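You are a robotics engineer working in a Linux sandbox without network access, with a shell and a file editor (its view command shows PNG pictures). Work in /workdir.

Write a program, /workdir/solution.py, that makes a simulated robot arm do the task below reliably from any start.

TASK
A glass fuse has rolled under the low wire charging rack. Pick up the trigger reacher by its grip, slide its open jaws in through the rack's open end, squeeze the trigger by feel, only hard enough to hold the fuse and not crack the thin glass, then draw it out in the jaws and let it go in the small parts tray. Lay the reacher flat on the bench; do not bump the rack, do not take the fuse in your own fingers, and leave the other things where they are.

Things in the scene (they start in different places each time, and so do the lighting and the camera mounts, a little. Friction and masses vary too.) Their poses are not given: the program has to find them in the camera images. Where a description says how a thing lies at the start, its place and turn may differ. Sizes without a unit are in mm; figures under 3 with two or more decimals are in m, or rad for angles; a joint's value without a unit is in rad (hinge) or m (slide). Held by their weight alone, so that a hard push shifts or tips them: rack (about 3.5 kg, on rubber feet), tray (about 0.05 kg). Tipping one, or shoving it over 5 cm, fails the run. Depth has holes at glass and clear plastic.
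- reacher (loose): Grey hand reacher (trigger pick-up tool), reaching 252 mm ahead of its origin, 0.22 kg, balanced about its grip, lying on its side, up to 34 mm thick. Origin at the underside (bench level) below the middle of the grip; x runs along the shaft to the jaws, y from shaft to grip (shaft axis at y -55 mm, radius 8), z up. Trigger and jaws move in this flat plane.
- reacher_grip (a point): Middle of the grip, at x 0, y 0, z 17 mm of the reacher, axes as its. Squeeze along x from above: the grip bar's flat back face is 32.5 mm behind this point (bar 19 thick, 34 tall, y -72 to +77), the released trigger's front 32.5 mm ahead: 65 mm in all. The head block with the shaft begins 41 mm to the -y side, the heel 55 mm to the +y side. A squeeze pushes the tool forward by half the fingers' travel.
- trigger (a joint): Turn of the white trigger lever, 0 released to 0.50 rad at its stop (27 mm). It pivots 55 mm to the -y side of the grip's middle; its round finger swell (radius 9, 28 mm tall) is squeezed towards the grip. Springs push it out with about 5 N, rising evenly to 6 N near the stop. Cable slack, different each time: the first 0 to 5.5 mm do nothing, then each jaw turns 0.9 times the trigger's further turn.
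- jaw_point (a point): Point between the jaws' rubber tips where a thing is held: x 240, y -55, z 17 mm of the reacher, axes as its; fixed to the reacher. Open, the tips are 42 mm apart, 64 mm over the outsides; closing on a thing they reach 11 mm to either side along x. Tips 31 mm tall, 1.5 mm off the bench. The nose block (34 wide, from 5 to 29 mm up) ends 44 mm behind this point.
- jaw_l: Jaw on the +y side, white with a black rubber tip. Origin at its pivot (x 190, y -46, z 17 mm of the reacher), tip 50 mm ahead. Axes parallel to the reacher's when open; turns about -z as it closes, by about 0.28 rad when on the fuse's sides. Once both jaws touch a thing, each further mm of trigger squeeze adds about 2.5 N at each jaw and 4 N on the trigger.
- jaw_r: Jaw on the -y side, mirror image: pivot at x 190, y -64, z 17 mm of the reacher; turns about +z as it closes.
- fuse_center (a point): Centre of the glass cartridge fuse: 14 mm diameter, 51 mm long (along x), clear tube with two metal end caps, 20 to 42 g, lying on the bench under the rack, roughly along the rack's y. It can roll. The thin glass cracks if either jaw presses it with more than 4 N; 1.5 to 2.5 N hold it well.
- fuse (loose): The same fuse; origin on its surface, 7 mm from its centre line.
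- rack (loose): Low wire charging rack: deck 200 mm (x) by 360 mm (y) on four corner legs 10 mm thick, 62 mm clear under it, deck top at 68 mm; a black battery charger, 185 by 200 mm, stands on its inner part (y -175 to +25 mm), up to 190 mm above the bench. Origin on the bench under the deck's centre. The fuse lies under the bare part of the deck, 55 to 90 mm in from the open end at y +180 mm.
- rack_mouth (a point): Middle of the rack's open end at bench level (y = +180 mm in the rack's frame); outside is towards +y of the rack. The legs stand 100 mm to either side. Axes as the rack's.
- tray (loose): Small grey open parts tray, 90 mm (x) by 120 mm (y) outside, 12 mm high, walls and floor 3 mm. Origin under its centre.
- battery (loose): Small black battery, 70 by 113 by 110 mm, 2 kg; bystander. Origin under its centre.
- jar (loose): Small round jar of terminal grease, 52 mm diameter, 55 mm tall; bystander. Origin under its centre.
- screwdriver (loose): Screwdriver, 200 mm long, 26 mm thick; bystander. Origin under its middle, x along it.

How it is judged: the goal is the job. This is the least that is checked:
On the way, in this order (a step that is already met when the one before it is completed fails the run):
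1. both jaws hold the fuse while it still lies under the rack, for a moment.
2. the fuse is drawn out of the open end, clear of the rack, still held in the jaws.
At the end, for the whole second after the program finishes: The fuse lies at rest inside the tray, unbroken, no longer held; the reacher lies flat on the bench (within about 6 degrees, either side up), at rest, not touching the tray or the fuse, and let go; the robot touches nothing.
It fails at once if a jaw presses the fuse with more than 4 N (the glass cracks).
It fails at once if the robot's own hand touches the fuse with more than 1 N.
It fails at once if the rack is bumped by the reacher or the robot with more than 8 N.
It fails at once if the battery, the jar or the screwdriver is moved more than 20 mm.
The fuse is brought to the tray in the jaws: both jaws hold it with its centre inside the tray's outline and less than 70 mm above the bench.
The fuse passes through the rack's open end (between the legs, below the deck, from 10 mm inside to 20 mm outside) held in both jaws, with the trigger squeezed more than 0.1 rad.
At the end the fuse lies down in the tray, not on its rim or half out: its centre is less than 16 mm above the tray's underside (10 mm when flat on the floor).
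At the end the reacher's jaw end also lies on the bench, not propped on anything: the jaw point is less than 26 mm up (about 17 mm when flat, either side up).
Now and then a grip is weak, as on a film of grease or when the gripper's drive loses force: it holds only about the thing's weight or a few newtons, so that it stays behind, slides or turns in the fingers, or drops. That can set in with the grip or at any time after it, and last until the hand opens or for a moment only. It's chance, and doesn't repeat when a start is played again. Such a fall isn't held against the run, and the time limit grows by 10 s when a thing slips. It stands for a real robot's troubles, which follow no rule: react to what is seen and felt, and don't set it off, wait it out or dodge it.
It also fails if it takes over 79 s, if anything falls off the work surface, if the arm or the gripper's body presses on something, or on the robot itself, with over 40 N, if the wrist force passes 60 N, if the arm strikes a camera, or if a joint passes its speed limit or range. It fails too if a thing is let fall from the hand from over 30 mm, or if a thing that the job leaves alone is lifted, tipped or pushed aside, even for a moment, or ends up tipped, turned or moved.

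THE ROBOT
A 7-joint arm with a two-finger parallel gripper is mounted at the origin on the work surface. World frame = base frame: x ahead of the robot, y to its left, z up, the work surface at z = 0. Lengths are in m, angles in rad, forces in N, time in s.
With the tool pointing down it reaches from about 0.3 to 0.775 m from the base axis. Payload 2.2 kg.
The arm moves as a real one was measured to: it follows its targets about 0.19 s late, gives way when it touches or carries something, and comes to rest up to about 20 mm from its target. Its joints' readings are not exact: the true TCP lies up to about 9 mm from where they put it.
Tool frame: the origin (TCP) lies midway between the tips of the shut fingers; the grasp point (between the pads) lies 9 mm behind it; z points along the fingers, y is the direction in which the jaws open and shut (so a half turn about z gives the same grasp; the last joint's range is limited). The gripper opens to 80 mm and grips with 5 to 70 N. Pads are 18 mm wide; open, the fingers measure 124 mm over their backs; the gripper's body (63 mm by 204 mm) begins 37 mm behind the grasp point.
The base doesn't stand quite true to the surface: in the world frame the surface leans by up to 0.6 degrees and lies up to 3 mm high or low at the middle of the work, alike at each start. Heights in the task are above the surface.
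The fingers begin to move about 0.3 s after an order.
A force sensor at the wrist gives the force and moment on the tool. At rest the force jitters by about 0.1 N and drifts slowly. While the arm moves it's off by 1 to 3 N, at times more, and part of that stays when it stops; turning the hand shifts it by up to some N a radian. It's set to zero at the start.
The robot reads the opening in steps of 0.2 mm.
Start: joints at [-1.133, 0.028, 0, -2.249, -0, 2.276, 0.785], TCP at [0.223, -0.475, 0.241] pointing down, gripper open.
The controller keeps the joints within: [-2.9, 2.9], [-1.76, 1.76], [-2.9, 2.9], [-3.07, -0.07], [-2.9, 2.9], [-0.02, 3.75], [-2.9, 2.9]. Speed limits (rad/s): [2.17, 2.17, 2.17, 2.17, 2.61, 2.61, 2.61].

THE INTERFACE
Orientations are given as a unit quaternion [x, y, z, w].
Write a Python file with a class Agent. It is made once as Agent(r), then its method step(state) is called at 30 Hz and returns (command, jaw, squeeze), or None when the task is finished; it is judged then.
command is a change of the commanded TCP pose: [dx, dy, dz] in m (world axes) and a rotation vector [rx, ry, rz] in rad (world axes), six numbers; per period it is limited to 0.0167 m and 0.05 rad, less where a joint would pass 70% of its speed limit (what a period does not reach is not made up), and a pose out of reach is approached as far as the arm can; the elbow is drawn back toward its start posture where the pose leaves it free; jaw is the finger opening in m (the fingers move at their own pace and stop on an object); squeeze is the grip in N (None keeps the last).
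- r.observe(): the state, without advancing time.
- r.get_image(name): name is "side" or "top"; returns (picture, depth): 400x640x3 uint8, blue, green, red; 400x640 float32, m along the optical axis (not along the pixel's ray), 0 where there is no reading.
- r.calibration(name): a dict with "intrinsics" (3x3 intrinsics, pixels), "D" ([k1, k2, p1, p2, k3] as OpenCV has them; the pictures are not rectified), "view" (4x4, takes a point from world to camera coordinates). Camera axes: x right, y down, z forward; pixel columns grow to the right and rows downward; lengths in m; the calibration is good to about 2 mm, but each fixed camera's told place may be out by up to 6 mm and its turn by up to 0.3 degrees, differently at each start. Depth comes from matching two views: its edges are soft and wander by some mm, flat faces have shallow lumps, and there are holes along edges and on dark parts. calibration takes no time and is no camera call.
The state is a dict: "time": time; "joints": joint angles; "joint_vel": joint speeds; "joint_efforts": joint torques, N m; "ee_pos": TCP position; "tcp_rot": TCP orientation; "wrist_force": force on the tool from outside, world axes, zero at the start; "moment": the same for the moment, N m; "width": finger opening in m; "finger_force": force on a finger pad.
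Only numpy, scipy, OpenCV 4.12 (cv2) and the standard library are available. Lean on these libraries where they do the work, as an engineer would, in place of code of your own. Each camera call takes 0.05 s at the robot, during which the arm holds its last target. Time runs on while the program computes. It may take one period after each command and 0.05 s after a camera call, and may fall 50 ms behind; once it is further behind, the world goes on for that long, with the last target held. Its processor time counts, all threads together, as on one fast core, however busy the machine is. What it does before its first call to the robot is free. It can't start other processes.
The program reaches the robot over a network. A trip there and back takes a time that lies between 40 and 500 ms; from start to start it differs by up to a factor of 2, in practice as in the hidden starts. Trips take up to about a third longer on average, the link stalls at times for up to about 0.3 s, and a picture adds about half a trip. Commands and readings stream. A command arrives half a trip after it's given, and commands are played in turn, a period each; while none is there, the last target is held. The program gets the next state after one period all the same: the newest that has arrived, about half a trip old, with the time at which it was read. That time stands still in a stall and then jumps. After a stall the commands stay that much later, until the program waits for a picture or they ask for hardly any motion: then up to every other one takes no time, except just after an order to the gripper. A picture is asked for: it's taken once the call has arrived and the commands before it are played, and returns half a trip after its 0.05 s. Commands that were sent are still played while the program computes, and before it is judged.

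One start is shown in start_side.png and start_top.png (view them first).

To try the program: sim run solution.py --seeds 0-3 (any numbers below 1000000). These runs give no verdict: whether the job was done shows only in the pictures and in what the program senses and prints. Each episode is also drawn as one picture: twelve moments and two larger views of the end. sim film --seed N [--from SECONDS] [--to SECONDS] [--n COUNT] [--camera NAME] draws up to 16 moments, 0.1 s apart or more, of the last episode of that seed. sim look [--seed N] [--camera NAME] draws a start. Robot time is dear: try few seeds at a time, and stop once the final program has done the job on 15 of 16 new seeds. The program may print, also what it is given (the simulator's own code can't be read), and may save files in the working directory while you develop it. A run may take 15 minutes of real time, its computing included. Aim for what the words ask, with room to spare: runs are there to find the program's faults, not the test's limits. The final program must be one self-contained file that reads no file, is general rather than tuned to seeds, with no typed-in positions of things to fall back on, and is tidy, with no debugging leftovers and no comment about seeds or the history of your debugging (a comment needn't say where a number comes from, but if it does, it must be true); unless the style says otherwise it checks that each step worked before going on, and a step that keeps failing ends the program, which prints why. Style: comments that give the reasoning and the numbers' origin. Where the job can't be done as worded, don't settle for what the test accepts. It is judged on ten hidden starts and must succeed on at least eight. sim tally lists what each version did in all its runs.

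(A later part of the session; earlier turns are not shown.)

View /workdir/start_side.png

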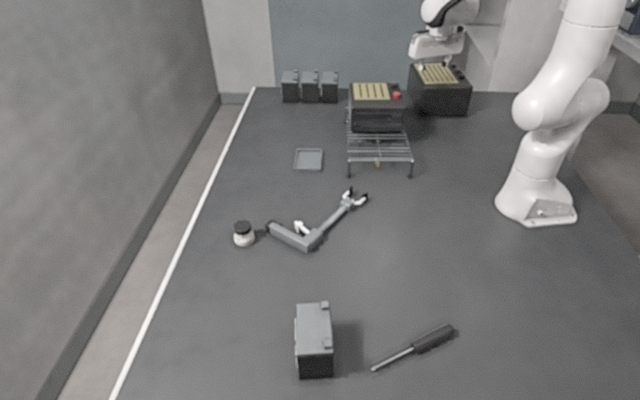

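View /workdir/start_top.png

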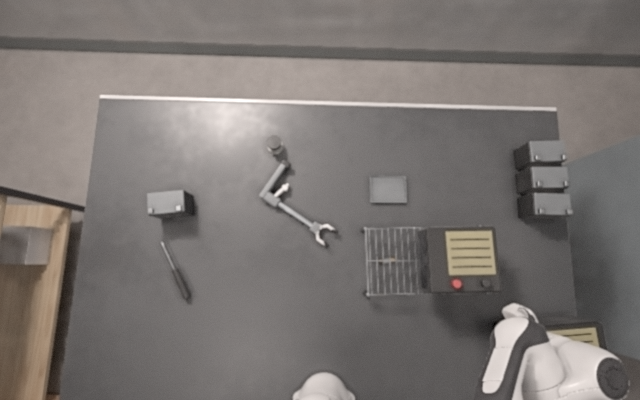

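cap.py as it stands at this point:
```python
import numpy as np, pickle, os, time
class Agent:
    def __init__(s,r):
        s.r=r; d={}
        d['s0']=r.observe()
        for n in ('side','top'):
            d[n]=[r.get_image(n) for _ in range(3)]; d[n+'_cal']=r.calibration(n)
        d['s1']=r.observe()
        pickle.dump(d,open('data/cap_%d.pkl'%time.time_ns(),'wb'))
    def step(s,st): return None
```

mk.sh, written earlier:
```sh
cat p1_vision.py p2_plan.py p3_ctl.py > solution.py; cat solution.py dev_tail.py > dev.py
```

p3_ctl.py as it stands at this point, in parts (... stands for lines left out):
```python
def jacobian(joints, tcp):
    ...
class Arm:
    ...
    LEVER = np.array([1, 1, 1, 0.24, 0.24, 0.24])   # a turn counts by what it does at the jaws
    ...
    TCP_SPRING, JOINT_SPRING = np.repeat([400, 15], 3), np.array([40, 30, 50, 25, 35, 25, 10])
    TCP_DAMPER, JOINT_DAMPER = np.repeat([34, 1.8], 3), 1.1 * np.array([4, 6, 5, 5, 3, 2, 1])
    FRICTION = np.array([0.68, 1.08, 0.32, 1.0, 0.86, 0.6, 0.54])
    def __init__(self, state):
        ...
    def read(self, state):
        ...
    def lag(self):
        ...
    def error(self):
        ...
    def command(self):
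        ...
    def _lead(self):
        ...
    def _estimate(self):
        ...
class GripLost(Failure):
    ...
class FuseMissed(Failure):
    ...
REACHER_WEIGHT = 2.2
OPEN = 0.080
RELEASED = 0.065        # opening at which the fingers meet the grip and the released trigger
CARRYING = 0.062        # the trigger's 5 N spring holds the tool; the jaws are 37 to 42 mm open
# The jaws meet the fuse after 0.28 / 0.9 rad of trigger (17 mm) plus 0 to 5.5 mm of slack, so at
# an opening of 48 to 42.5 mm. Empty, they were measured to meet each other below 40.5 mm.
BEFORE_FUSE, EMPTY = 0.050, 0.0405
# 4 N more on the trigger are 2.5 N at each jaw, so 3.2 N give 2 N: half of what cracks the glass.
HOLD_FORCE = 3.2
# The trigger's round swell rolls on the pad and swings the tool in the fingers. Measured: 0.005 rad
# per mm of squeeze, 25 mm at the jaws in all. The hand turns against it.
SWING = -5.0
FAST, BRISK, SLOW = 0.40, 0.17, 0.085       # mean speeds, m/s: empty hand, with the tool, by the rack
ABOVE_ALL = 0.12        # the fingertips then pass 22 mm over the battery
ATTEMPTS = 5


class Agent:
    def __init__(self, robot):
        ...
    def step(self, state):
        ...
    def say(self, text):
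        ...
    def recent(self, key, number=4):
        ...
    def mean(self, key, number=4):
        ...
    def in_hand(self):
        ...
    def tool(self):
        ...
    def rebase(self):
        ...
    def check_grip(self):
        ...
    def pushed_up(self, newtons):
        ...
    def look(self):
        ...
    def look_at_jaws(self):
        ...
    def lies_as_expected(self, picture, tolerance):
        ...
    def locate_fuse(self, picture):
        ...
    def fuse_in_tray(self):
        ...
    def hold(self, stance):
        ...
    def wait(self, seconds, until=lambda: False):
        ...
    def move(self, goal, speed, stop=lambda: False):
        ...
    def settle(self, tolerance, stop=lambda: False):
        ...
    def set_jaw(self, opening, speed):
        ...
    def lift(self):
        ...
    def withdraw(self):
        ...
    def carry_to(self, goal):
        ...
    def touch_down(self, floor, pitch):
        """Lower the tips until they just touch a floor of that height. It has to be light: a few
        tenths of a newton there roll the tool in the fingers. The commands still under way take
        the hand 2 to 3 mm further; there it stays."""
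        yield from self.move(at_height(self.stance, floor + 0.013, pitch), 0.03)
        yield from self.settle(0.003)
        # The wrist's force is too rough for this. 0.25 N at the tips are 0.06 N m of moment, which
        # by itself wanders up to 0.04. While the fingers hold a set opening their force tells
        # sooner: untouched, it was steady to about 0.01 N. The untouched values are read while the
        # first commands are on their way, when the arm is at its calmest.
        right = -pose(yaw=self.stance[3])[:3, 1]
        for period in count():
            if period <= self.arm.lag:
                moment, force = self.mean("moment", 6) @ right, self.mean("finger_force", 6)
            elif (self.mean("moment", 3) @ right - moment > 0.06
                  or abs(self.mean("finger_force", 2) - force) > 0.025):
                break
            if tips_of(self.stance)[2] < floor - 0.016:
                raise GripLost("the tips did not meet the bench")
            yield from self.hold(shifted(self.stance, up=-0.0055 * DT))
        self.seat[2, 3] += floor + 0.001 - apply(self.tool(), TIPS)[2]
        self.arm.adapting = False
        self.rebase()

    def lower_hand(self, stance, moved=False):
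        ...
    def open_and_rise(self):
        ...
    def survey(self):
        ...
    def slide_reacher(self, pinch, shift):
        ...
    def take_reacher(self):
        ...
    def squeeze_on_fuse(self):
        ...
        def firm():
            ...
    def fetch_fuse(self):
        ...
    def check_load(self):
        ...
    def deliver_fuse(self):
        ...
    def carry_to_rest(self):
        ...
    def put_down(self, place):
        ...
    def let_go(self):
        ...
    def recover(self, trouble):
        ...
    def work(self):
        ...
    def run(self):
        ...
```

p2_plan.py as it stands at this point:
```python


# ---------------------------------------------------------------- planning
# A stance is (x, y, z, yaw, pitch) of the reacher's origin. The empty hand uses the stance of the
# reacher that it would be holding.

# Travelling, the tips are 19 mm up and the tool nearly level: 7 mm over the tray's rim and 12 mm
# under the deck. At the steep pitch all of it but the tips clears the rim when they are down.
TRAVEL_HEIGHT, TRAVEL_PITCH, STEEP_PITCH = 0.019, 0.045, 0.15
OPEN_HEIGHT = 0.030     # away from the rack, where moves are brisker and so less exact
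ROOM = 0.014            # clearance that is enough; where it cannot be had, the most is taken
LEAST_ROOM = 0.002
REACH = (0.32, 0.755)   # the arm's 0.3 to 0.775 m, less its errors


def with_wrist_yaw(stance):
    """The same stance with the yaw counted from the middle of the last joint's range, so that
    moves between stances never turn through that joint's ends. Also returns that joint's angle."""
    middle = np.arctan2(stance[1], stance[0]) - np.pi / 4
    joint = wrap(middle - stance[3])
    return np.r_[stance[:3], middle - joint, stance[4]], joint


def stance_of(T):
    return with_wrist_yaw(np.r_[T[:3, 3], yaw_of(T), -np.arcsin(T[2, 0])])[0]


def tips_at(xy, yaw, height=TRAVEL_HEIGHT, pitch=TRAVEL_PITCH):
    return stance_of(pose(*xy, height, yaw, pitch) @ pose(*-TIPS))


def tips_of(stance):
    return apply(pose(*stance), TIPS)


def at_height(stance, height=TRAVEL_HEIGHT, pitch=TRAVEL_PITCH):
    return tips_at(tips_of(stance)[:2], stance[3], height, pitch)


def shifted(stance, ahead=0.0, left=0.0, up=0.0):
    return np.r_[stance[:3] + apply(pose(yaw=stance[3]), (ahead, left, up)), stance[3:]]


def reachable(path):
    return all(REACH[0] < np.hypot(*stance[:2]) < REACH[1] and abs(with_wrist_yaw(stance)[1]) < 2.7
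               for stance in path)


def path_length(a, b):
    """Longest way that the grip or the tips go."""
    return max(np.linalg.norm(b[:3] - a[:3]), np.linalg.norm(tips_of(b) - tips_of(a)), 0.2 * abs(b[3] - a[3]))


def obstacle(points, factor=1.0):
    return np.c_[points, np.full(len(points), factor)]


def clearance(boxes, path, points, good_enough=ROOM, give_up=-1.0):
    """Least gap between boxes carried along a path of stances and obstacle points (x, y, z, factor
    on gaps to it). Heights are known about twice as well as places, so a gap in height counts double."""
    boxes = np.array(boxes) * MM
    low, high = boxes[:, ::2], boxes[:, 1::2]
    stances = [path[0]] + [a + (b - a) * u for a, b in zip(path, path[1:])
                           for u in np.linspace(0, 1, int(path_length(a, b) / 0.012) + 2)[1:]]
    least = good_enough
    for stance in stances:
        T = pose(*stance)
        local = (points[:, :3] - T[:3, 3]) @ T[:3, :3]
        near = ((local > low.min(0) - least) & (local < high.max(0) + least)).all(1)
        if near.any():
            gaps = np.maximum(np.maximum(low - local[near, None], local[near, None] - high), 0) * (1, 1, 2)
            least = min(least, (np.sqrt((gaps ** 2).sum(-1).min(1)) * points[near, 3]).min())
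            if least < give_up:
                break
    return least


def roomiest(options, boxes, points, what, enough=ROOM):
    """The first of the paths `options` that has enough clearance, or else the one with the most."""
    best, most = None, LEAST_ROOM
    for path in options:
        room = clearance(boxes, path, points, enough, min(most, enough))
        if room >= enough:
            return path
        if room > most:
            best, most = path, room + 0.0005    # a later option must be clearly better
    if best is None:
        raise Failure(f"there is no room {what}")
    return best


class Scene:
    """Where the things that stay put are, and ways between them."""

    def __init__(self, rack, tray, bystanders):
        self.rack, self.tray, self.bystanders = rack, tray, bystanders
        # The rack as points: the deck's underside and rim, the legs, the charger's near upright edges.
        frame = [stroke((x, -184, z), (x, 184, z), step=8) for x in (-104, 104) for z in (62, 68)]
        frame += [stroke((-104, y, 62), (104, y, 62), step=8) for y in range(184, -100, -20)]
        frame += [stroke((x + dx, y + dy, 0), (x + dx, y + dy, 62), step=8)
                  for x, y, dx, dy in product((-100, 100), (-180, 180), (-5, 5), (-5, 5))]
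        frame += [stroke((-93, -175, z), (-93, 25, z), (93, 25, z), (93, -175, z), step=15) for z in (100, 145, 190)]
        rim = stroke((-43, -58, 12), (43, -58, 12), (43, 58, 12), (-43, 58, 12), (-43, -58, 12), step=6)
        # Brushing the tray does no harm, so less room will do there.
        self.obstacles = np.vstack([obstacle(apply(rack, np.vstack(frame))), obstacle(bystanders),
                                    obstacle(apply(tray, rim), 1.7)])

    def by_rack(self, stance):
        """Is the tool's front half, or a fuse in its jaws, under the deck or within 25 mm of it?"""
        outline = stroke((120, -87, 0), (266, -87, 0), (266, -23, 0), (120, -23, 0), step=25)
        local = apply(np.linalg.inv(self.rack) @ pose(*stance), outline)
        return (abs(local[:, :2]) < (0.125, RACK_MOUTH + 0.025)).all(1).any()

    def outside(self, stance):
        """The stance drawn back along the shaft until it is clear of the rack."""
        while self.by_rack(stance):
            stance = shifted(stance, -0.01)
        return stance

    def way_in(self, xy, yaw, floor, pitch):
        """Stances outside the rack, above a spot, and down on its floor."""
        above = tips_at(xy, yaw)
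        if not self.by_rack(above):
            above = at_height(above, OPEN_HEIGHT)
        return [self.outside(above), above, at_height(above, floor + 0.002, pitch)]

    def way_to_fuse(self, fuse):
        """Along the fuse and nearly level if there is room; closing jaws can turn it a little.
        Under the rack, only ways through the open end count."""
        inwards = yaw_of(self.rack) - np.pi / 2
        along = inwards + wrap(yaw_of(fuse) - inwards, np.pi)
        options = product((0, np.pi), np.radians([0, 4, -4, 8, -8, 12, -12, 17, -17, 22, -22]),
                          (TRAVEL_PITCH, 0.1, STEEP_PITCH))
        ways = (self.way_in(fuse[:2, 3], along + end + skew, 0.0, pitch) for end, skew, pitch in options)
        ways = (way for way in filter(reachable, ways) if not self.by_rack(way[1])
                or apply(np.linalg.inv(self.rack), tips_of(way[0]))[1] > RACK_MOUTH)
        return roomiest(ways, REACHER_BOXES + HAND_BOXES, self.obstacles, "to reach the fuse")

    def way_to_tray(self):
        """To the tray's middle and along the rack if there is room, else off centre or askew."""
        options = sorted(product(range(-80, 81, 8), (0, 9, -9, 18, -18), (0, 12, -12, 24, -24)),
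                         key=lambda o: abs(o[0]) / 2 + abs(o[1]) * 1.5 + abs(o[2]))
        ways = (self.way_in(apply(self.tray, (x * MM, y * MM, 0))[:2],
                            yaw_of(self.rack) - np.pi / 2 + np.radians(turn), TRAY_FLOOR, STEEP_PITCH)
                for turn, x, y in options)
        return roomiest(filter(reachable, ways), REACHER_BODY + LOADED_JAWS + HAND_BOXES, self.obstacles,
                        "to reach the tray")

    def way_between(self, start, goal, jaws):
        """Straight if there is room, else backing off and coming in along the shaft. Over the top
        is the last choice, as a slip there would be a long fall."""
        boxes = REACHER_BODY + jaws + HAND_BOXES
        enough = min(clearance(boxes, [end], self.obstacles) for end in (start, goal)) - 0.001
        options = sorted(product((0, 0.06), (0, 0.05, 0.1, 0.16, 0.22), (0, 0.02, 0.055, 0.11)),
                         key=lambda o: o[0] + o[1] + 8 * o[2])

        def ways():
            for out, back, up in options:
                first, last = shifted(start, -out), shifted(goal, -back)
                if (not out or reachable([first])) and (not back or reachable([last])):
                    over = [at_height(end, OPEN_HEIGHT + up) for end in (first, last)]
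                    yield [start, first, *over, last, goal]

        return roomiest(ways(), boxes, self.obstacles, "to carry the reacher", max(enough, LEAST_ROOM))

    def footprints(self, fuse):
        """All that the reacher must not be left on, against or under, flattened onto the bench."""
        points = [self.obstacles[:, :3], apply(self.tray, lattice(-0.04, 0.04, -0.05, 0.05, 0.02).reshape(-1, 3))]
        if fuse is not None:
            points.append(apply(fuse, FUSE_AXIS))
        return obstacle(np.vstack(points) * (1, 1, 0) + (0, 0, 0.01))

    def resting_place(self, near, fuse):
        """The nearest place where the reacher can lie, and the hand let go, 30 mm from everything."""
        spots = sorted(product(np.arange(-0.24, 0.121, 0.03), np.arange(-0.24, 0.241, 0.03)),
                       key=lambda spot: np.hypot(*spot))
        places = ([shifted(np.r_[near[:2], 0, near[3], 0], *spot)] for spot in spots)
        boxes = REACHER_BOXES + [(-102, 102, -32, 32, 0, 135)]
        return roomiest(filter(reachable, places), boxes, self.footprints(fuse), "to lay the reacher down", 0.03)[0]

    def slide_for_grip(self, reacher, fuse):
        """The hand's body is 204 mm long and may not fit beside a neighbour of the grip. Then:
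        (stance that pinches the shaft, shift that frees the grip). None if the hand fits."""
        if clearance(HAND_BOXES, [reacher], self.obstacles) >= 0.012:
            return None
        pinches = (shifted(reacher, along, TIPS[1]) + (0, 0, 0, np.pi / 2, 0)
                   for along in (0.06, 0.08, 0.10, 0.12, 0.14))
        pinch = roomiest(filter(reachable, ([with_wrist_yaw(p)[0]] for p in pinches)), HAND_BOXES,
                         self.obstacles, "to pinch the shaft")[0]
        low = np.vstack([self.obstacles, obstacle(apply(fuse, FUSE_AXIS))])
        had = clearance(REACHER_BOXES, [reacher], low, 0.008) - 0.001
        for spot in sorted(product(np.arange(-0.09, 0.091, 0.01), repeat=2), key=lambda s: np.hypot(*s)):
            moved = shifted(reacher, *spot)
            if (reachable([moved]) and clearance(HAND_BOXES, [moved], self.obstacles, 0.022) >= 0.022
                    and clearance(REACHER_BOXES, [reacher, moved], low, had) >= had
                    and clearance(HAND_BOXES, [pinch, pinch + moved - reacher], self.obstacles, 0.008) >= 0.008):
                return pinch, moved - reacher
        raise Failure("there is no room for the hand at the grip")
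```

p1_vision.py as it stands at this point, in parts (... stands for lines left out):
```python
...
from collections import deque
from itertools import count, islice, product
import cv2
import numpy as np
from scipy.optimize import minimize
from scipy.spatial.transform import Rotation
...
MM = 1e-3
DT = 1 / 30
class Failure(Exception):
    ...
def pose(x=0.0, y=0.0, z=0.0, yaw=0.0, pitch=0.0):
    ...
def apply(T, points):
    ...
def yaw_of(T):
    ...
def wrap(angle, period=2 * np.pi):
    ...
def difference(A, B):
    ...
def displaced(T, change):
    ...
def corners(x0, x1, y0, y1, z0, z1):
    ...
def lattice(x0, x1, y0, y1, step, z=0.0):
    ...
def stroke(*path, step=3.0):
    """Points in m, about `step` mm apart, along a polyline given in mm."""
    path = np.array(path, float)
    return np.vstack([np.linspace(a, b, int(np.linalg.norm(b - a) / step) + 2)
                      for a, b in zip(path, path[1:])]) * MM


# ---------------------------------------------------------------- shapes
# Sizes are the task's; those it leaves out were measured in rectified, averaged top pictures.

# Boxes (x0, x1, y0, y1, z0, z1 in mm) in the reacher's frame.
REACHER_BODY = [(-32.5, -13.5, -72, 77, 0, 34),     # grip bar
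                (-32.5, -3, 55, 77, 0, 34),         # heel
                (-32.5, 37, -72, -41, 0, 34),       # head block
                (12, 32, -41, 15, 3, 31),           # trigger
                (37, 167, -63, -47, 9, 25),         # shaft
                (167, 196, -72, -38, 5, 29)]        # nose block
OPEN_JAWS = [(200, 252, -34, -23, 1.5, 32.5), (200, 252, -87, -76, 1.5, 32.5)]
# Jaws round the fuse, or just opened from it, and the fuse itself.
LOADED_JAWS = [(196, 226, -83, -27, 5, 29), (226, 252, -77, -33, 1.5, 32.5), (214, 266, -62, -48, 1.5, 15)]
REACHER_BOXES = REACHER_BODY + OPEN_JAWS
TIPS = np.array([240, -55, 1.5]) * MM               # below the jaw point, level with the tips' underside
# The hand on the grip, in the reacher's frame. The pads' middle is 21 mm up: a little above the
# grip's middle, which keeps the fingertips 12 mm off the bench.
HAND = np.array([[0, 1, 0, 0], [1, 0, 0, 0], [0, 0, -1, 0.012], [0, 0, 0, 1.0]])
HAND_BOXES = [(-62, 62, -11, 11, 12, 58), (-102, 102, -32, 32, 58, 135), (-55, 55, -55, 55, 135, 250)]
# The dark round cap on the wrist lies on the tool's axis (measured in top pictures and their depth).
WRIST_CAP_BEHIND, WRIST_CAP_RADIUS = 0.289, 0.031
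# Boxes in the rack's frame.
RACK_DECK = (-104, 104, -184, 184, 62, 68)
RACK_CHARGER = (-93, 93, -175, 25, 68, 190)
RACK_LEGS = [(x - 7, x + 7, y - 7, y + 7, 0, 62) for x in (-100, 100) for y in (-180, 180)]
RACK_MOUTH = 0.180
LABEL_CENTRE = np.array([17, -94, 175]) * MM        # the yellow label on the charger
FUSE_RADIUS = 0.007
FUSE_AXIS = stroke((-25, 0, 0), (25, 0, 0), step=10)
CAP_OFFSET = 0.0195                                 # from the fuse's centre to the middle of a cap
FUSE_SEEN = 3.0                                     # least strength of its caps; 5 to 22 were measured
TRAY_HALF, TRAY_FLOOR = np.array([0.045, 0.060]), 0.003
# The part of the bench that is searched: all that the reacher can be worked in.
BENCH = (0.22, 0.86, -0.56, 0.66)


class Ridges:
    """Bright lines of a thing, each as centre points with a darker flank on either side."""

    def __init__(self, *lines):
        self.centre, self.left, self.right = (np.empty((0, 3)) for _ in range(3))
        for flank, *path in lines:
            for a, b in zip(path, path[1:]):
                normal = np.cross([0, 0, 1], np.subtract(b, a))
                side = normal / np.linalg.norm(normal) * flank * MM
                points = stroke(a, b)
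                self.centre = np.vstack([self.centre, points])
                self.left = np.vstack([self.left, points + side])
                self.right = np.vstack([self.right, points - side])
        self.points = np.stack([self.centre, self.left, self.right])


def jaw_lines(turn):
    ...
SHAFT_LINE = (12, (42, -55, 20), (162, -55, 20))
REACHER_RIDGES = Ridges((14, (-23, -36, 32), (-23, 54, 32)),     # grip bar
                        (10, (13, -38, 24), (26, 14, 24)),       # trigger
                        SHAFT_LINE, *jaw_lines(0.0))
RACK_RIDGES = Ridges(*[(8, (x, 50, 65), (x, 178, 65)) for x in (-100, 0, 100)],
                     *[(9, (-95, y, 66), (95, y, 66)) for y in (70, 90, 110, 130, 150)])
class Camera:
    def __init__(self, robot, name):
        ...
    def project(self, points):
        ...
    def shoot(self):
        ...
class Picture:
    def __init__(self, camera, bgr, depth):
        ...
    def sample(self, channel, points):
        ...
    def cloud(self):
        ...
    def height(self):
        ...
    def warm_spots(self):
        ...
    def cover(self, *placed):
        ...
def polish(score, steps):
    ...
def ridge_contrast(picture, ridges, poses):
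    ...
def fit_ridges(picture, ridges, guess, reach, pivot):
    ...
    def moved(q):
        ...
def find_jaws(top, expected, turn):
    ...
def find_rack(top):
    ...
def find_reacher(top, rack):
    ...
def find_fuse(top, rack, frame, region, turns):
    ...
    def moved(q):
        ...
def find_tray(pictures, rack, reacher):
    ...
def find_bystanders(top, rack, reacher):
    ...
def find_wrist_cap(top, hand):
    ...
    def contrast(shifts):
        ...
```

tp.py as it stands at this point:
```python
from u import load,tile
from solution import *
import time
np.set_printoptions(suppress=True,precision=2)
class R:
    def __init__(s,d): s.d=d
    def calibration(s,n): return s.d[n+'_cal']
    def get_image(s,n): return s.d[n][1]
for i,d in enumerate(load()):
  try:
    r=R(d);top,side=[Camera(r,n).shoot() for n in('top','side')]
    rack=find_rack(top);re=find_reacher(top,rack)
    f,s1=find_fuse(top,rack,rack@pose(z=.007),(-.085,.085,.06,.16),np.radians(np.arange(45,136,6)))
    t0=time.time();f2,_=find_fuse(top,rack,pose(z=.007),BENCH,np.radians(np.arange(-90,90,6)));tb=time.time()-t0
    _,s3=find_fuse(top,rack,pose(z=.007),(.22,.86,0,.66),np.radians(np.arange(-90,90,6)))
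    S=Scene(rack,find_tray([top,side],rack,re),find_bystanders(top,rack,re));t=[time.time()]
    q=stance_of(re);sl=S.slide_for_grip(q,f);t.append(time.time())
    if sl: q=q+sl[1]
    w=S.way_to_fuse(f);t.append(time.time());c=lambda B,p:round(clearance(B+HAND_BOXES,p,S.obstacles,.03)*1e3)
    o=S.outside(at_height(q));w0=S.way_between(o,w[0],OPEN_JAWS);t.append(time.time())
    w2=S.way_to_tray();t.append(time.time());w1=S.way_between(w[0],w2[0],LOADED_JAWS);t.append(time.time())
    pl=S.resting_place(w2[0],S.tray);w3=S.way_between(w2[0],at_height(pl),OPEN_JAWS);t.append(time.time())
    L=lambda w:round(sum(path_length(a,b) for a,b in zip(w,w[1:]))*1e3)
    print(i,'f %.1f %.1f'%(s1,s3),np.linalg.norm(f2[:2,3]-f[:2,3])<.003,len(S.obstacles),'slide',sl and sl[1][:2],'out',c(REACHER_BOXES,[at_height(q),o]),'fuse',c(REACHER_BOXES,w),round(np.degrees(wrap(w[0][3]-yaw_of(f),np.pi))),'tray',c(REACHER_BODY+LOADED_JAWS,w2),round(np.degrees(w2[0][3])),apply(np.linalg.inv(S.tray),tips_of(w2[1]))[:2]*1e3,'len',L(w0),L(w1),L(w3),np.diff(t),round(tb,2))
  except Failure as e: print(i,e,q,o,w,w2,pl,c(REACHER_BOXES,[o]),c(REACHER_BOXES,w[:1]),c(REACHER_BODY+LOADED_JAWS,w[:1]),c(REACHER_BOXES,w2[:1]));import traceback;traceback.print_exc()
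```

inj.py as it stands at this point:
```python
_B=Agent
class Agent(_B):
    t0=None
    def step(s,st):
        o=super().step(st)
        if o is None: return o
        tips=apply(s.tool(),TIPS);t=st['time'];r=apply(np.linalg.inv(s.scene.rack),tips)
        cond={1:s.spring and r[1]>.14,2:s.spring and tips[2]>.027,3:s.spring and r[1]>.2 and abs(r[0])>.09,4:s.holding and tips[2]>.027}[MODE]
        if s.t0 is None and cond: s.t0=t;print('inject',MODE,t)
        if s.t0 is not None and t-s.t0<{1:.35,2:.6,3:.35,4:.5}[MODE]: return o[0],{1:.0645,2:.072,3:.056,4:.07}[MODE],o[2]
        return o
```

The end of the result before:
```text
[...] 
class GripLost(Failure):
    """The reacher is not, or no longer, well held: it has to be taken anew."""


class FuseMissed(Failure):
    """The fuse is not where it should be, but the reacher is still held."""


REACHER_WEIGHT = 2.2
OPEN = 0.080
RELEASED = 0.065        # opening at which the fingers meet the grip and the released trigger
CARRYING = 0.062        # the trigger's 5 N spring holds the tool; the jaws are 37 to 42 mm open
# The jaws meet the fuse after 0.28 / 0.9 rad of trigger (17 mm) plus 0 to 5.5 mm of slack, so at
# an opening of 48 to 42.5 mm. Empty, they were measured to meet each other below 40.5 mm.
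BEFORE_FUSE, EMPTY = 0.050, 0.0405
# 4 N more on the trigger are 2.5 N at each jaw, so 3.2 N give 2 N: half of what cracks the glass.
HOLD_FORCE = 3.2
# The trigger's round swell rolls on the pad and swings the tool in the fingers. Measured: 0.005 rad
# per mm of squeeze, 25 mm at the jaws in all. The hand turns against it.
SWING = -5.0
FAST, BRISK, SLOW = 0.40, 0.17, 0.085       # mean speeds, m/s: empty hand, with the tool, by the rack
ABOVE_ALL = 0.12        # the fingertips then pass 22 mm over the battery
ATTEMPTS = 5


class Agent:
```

```bash
cd /workdir; python3 - <<'E'
s=open('p3_ctl.py').read()
s=s.replace("- force) > 0.025","- force) > 0.02").replace("Measured: 0.005 rad\n# per mm of squeeze, 25 mm at the jaws in all.","Measured: 0.004 to\n# 0.005 rad per mm of squeeze, some 20 mm at the jaws in all.")
open('p3_ctl.py','w').write(s)
s=open('p2_plan.py').read()
s=s.replace("# Brushing the tray does no harm, so less room will do there.","# The tips have to pass close to the tray's rim, so less room must do there.").replace("the charger's near upright edges","the charger's sides")
open('p2_plan.py','w').write(s)
s=open('p1_vision.py').read()
s=s.replace("5 to 22 were measured","4.7 to 25 were measured").replace('''each as centre points with a darker flank on either side."""''','''each as centre points with a darker flank on either side.
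    A line is given as (distance to the flanks, point, point, ...), in mm."""''')
s=s.replace('''        self.centre, self.left, self.right = (np.empty((0, 3)) for _ in range(3))
''','''        parts = []
''').replace('''                self.centre = np.vstack([self.centre, points])
                self.left = np.vstack([self.left, points + side])
                self.right = np.vstack([self.right, points - side])
        self.points = np.stack([self.centre, self.left, self.right])
''','''                parts.append([points, points + side, points - side])
        self.points = np.concatenate(parts, axis=1)
''')
open('p1_vision.py','w').write(s)
E
sh mk.sh; mkdir -p old; mv data/cap_* old/; sed -i 's/range(3)/range(2)/' cap.py; sim run cap.py --seeds 100-163 | grep -c ran
python3 - <<'E'
s=open('tp.py').read()
s=s.replace("for i,d in enumerate(load()):","T=[]\nfor i,d in enumerate(load()):").replace("    L=lambda","""    im=top.bgr.astype(np.uint8)
    for P,col in((apply(re,REACHER_RIDGES.points[0][::3]),(0,0,255)),(apply(f,FUSE_AXIS),(0,255,0)),(apply(S.tray,stroke((-45,-60,8),(45,-60,8),(45,60,8),(-45,60,8),(-45,-60,8),step=12)),(0,255,255))):
        for u,v in top.camera.project(P): im[int(round(v)),int(round(u))]=col
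    im=im[140:290,220:470].copy();cv2.putText(im,str(i),(2,12),0,.45,(255,255,0));T.append(im)
    L=lambda""").replace(",np.diff(t),round(tb,2))",",'up',[round(tips_of(x[2])[2]*1e3) for x in(w0,w1,w3)],[c(REACHER_BOXES,x) for x in (w0,w1,w3)],round(t[-1]-t[0],2))")
s+="cv2.imwrite('a.png',tile(T,8))\n"
open('tp.py','w').write(s)
E
python3 tp.py 2>&1 | cut -c1-200
sed -i 's/3:s.spring and r\[1\]>.2 and abs(r\[0\])>.09/3:s.spring and tips[2]>.026/' inj.py;(cat dev.py; echo MODE=3; cat inj.py) > i3.py; sim run i3.py --seeds 22
```

View /workdir/a.png

```text
64
0 f 15.4 3.2 True 1901 slide None out 30 fuse 20 0 tray 17 -96 [ 0. -0.] len 128 205 131 up [30, 30, 30] [30, 30, 30] 0.01
1 f 21.4 3.1 True 1799 slide None out 30 fuse 20 0 tray 16 -97 [ 0. -0.] len 243 275 201 up [30, 50, 50] [30, 16, 16] 0.03
2 f 11.8 5.8 True 1835 slide None out 30 fuse 20 0 tray 15 -69 [9. 0.] len 150 172 135 up [30, 30, 30] [30, 30, 30] 0.04
3 f 12.4 2.5 True 1822 slide None out 30 fuse 20 0 tray 18 -85 [ 0. -0.] len 240 159 131 up [30, 30, 30] [30, 30, 30] 0.02
4 f 7.6 2.4 True 1810 slide [-0.01 -0.03] out 30 fuse 18 0 tray 13 -59 [ 9. -0.] len 344 185 131 up [85, 50, 30] [18, 18, 30] 0.23
5 f 20.2 2.6 True 1822 slide None out 30 fuse 20 0 tray 14 -63 [9. 0.] len 117 178 22 up [30, 30, 30] [30, 23, 30] 0.87
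6 f 8.9 1.9 True 1860 slide None out 30 fuse 20 0 tray 16 -74 [9. 0.] len 171 311 135 up [30, 30, 30] [30, 19, 19] 0.03
7 f 11.4 2.5 True 1849 slide None out 30 fuse 19 0 tray 18 -87 [0. 0.] len 397 563 131 up [30, 30, 30] [30, 30, 30] 0.03
8 f 14.1 2.1 True 1865 slide None out 30 fuse 20 0 tray 17 -82 [ 0. -0.] len 99 104 131 up [30, 30, 30] [25, 25, 30] 0.02
9 f 16.9 1.4 True 1875 slide None out 30 fuse 20 0 tray 15 -68 [9. 0.] len 89 175 131 up [30, 30, 30] [30, 21, 21] 0.03
10 f 17.8 1.8 True 1867 slide None out 30 fuse 20 0 tray 18 -84 [0. 0.] len 367 97 131 up [50, 30, 30] [20, 14, 28] 0.03
11 f 11.0 3.3 True 1877 slide None out 30 fuse 20 0 tray 17 -88 [-0. -0.] len 278 318 131 up [30, 30, 30] [30, 30, 30] 0.02
12 f 14.7 1.7 True 1900 slide None out 30 fuse 20 0 tray 17 -89 [-0.  0.] len 318 214 131 up [30, 30, 30] [30, 30, 30] 0.02
13 f 18.4 4.4 True 1896 slide None out 30 fuse 20 0 tray 15 -65 [ 9. -0.] len 277 234 131 up [30, 30, 30] [30, 17, 17] 0.03
14 f 7.4 2.8 True 1927 slide None out 30 fuse 20 0 tray 18 -87 [ 0. -0.] len 174 252 224 up [30, 30, 30] [30, 27, 21] 0.02
15 f 24.6 2.8 True 1977 slide None out 30 fuse 20 0 tray 16 -69 [9. 0.] len 111 246 145 up [30, 30, 30] [29, 27, 22] 0.03
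16 f 3.9 3.2 True 1874 slide [-0.02 -0.06] out 28 fuse 17 8 tray 17 -76 [0. 0.] len 143 190 161 up [30, 30, 30] [17, 17, 30] 0.05
17 f 7.1 3.1 True 1855 slide None out 30 fuse 20 0 tray 17 -86 [ 0. -0.] len 343 282 131 up [30, 30, 30] [30, 20, 20] 0.02
18 f 4.8 3.4 True 1965 slide None out 30 fuse 20 0 tray 16 -84 [ 0. -0.] len 241 258 131 up [30, 30, 30] [30, 20, 23] 0.02
19 f 12.1 2.3 True 1915 slide [-0.01 -0.01] out 27 fuse 16 4 tray 17 -87 [0. 0.] len 312 241 145 up [30, 85, 30] [18, 30, 17] 0.05
20 f 7.4 2.5 True 1804 slide None out 30 fuse 20 8 tray 14 -88 [-0. -0.] len 114 289 255 up [30, 85, 85] [30, 14, 14] 0.07
21 f 13.1 3.3 True 1829 slide None out 30 fuse 20 0 tray 15 -102 [ -0. -12.] len 266 251 201 up [30, 30, 50] [30, 15, 30] 0.03
22 f 8.8 2.2 True 1856 slide None out 30 fuse 20 0 tray 17 -94 [0. 0.] len 207 217 245 up [30, 30, 30] [30, 25, 14] 0.02
23 f 7.9 3.5 True 1845 slide None out 30 fuse 21 0 tray 15 -73 [0. 0.] len 218 317 131 up [30, 30, 30] [30, 30, 30] 0.02
24 f 2.8 2.0 True 1850 slide [-0.01 -0.04] out 28 fuse 21 0 tray 18 -87 [0. 0.] len 88 369 303 up [30, 85, 85] [28, 30, 30] 0.04
25 f 12.5 2.1 True 1814 slide None out 30 fuse 20 0 tray 13 -70 [9. 0.] len 69 77 22 up [30, 30, 30] [30, 30, 30] 0.92
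26 f 17.0 3.4 True 1918 slide None out 30 fuse 20 0 tray 16 -83 [ 0. -0.] len 301 466 135 up [30, 30, 30] [30, 25, 30] 0.03
27 f 16.1 3.2 True 1951 slide None out 30 fuse 20 0 tray 17 -84 [-0. -0.] len 220 424 212 up [30, 85, 50] [30, 30, 13] 0.07
28 f 14.2 2.7 True 2020 slide None out 30 fuse 20 0 tray 18 -91 [0. 0.] len 248 258 135 up [30, 30, 30] [30, 30, 30] 0.02
29 f 28.9 2.0 True 1922 slide None out 30 fuse 20 0 tray 15 -107 [  0. -12.] len 168 460 314 up [30, 85, 85] [30, 23, 23] 0.08
30 f 10.2 2.2 True 1870 slide [ 0.   -0.04] out 30 fuse 20 0 tray 17 -84 [0. 0.] len 237 138 131 up [30, 30, 30] [30, 30, 30] 0.03
31 f 25.1 2.9 True 1833 slide None out 30 fuse 20 0 tray 18 -95 [ 0. -0.] len 219 336 135 up [30, 30, 30] [30, 30, 22] 0.02
32 f 13.8 4.6 True 1844 slide None out 30 fuse 20 0 tray 14 -61 [ 9. -0.] len 101 296 131 up [30, 30, 30] [30, 30, 30] 0.35
33 f 7.2 3.1 True 1913 slide None out 30 fuse 20 0 tray 18 -89 [0. 0.] len 228 357 131 up [30, 30, 30] [30, 30, 30] 0.02
34 f 5.2 2.7 True 1882 slide None out 21 fuse 20 0 tray 11 -46 [  9. -12.] len 187 171 22 up [30, 30, 30] [21, 26, 30] 0.7
35 f 14.4 1.9 True 1884 slide None out 23 fuse 20 0 tray 14 -59 [  9. -12.] len 195 98 22 up [30, 30, 30] [30, 30, 30] 0.81
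36 f 17.3 5.0 True 1871 slide None out 30 fuse 20 0 tray 18 -92 [ 0. -0.] len 130 198 135 up [30, 30, 30] [30, 30, 30] 0.02
37 f 11.8 1.9 True 1821 slide None out 30 fuse 20 0 tray 18 -88 [0. 0.] len 289 186 131 up [30, 30, 30] [30, 30, 30] 0.02
38 f 16.9 3.2 True 1888 slide None out 30 fuse 20 0 tray 15 -72 [9. 0.] len 288 296 135 up [30, 30, 30] [30, 30, 30] 0.03
39 f 10.5 2.4 True 1778 slide None out 30 fuse 20 0 tray 14 -60 [9. 0.] len 174 209 131 up [30, 30, 30] [30, 16, 16] 0.03
40 f 10.4 3.8 True 1889 slide None out 30 fuse 20 4 tray 15 -70 [9. 0.] len 129 294 131 up [30, 30, 30] [30, 14, 30] 0.04
41 f 6.3 3.6 True 1985 slide None out 30 fuse 20 0 tray 18 -94 [0. 0.] len 69 151 135 up [30, 30, 30] [30, 23, 19] 0.02
42 f 4.4 2.3 False 1922 slide None out 23 fuse 20 22 tray 17 -88 [0. 0.] len 175 392 421 up [30, 85, 85] [30, 30, 26] 0.12
43 f 7.8 4.4 True 1973 slide None out 30 fuse 20 0 tray 18 -84 [  0. -12.] len 210 318 282 up [30, 85, 85] [30, 18, 18] 0.04
44 f 9.0 4.5 True 1888 slide None out 30 fuse 20 0 tray 18 -95 [0. 0.] len 112 435 345 up [30, 30, 50] [30, 20, 13] 0.05
45 f 12.5 3.2 True 1881 slide None out 30 fuse 20 0 tray 14 -62 [ 9. -0.] len 222 161 135 up [30, 30, 30] [30, 30, 30] 0.04
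46 f 14.3 2.4 True 1924 slide None out 30 fuse 20 0 tray 17 -89 [0. 0.] len 167 227 135 up [30, 30, 30] [30, 26, 30] 0.02
47 f 14.2 2.4 True 1912 slide None out 30 fuse 20 0 tray 18 -92 [ 0. -0.] len 169 215 131 up [30, 30, 30] [30, 30, 30] 0.02
48 f 11.9 2.7 True 1825 slide None out 30 fuse 20 -17 tray 17 -87 [0. 0.] len 311 305 135 up [30, 30, 30] [30, 28, 30] 0.04
49 f 10.2 2.4 True 1867 slide None out 30 fuse 20 0 tray 15 -64 [9. 0.] len 189 272 131 up [30, 30, 30] [30, 20, 20] 0.03
50 f 14.5 3.6 True 1809 slide None out 30 fuse 19 0 tray 17 -76 [0. 0.] len 233 206 145 up [30, 30, 30] [29, 25, 29] 0.02
51 f 7.5 2.4 True 1939 slide None out 30 fuse 20 0 tray 14 -55 [9. 0.] len 199 276 131 up [30, 30, 30] [30, 27, 27] 0.05
52 f 5.9 4.4 True 1819 slide None out 30 fuse 14 -4 tray 15 -65 [9. 0.] len 307 313 135 up [50, 85, 30] [18, 18, 30] 0.08
53 f 16.2 2.4 True 1834 slide [-0.   -0.04] out 30 fuse 20 0 tray 18 -85 [ 0. -0.] len 177 268 131 up [30, 30, 30] [30, 30, 30] 0.02
54 f 12.2 2.8 True 1894 slide None out 30 fuse 20 0 tray 15 -62 [9. 0.] len 207 350 131 up [30, 30, 30] [30, 24, 24] 0.04
55 f 17.7 2.8 True 1937 slide None out 30 fuse 20 0 tray 15 -72 [9. 0.] len 90 160 131 up [30, 30, 30] [30, 30, 30] 0.03
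56 f 7.1 2.0 True 1902 slide None out 30 fuse 20 0 tray 16 -96 [ 0. -0.] len 156 194 131 up [30, 30, 30] [30, 15, 30] 0.02
57 f 17.6 3.4 True 1899 slide None out 30 fuse 20 0 tray 17 -78 [ 0. -0.] len 261 222 131 up [30, 30, 30] [30, 30, 30] 0.02
58 f 21.1 3.5 True 1859 slide None out 28 fuse 20 0 tray 17 -77 [0. 0.] len 257 287 145 up [30, 30, 30] [28, 21, 21] 0.02
59 f 4.2 2.4 True 1894 slide None out 30 fuse 20 0 tray 14 -65 [ 9. -0.] len 187 267 131 up [30, 30, 30] [30, 17, 30] 0.03
60 f 10.6 2.5 True 1918 slide None out 30 fuse 20 17 tray 10 -45 [9. 0.] len 106 268 22 up [30, 30, 30] [30, 11, 30] 0.74
61 f 19.4 3.3 True 1855 slide None out 30 fuse 20 0 tray 18 -88 [0. 0.] len 124 294 135 up [30, 30, 30] [30, 30, 30] 0.02
62 f 18.6 3.6 True 1914 slide None out 30 fuse 20 0 tray 15 -78 [0. 0.] len 120 372 245 up [30, 50, 85] [30, 15, 15] 0.05
63 f 16.1 3.3 True 1902 slide None out 30 fuse 20 0 tray 14 -62 [9. 0.] len 194 228 131 up [30, 30, 30] [30, 30, 30] 0.03
seed 22: ran (54.81 s, 0.55 s of it while the program computed)
  peaks (forces smoothed over 0.04 s; joint_speed as a share of its limit): {'wrist_N': 3.66, 'joint_speed': 0.49}
  printed:
    log 593503
      9.9 s  holding the reacher
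              jaws [-1. -1.  1.] 0.83
     17.4 s    touch -1.6 pitch 0.04
     20.7 s  holding the fuse with about 1.9 N a jaw
              jaws [ 0.  2. -3.] 0.86
    inject 3 24.4167
     24.9 s  trouble: the jaws have lost the fuse
              jaws [-1. -1.  3.] 0.75
              jaws [1. 0. 2.] 0.82
     31.9 s    touch -2.8 pitch 0.04
     35.3 s  holding the fuse with about 1.9 N a jaw
              jaws [ 0.  0. -3.] 0.85
              jaws [-1.  2. -1.] 0.75
     43.2 s    touch 7.0 pitch 0.15
     44.2 s  let the fuse go
              jaws [ 1.  7. -2.] 0.89
     52.9 s  done: the fuse is in the tray and the reacher on the bench
    lag 14
seed 22 drawn, picture: /workdir/pics/film_123_22.png
1 run
```

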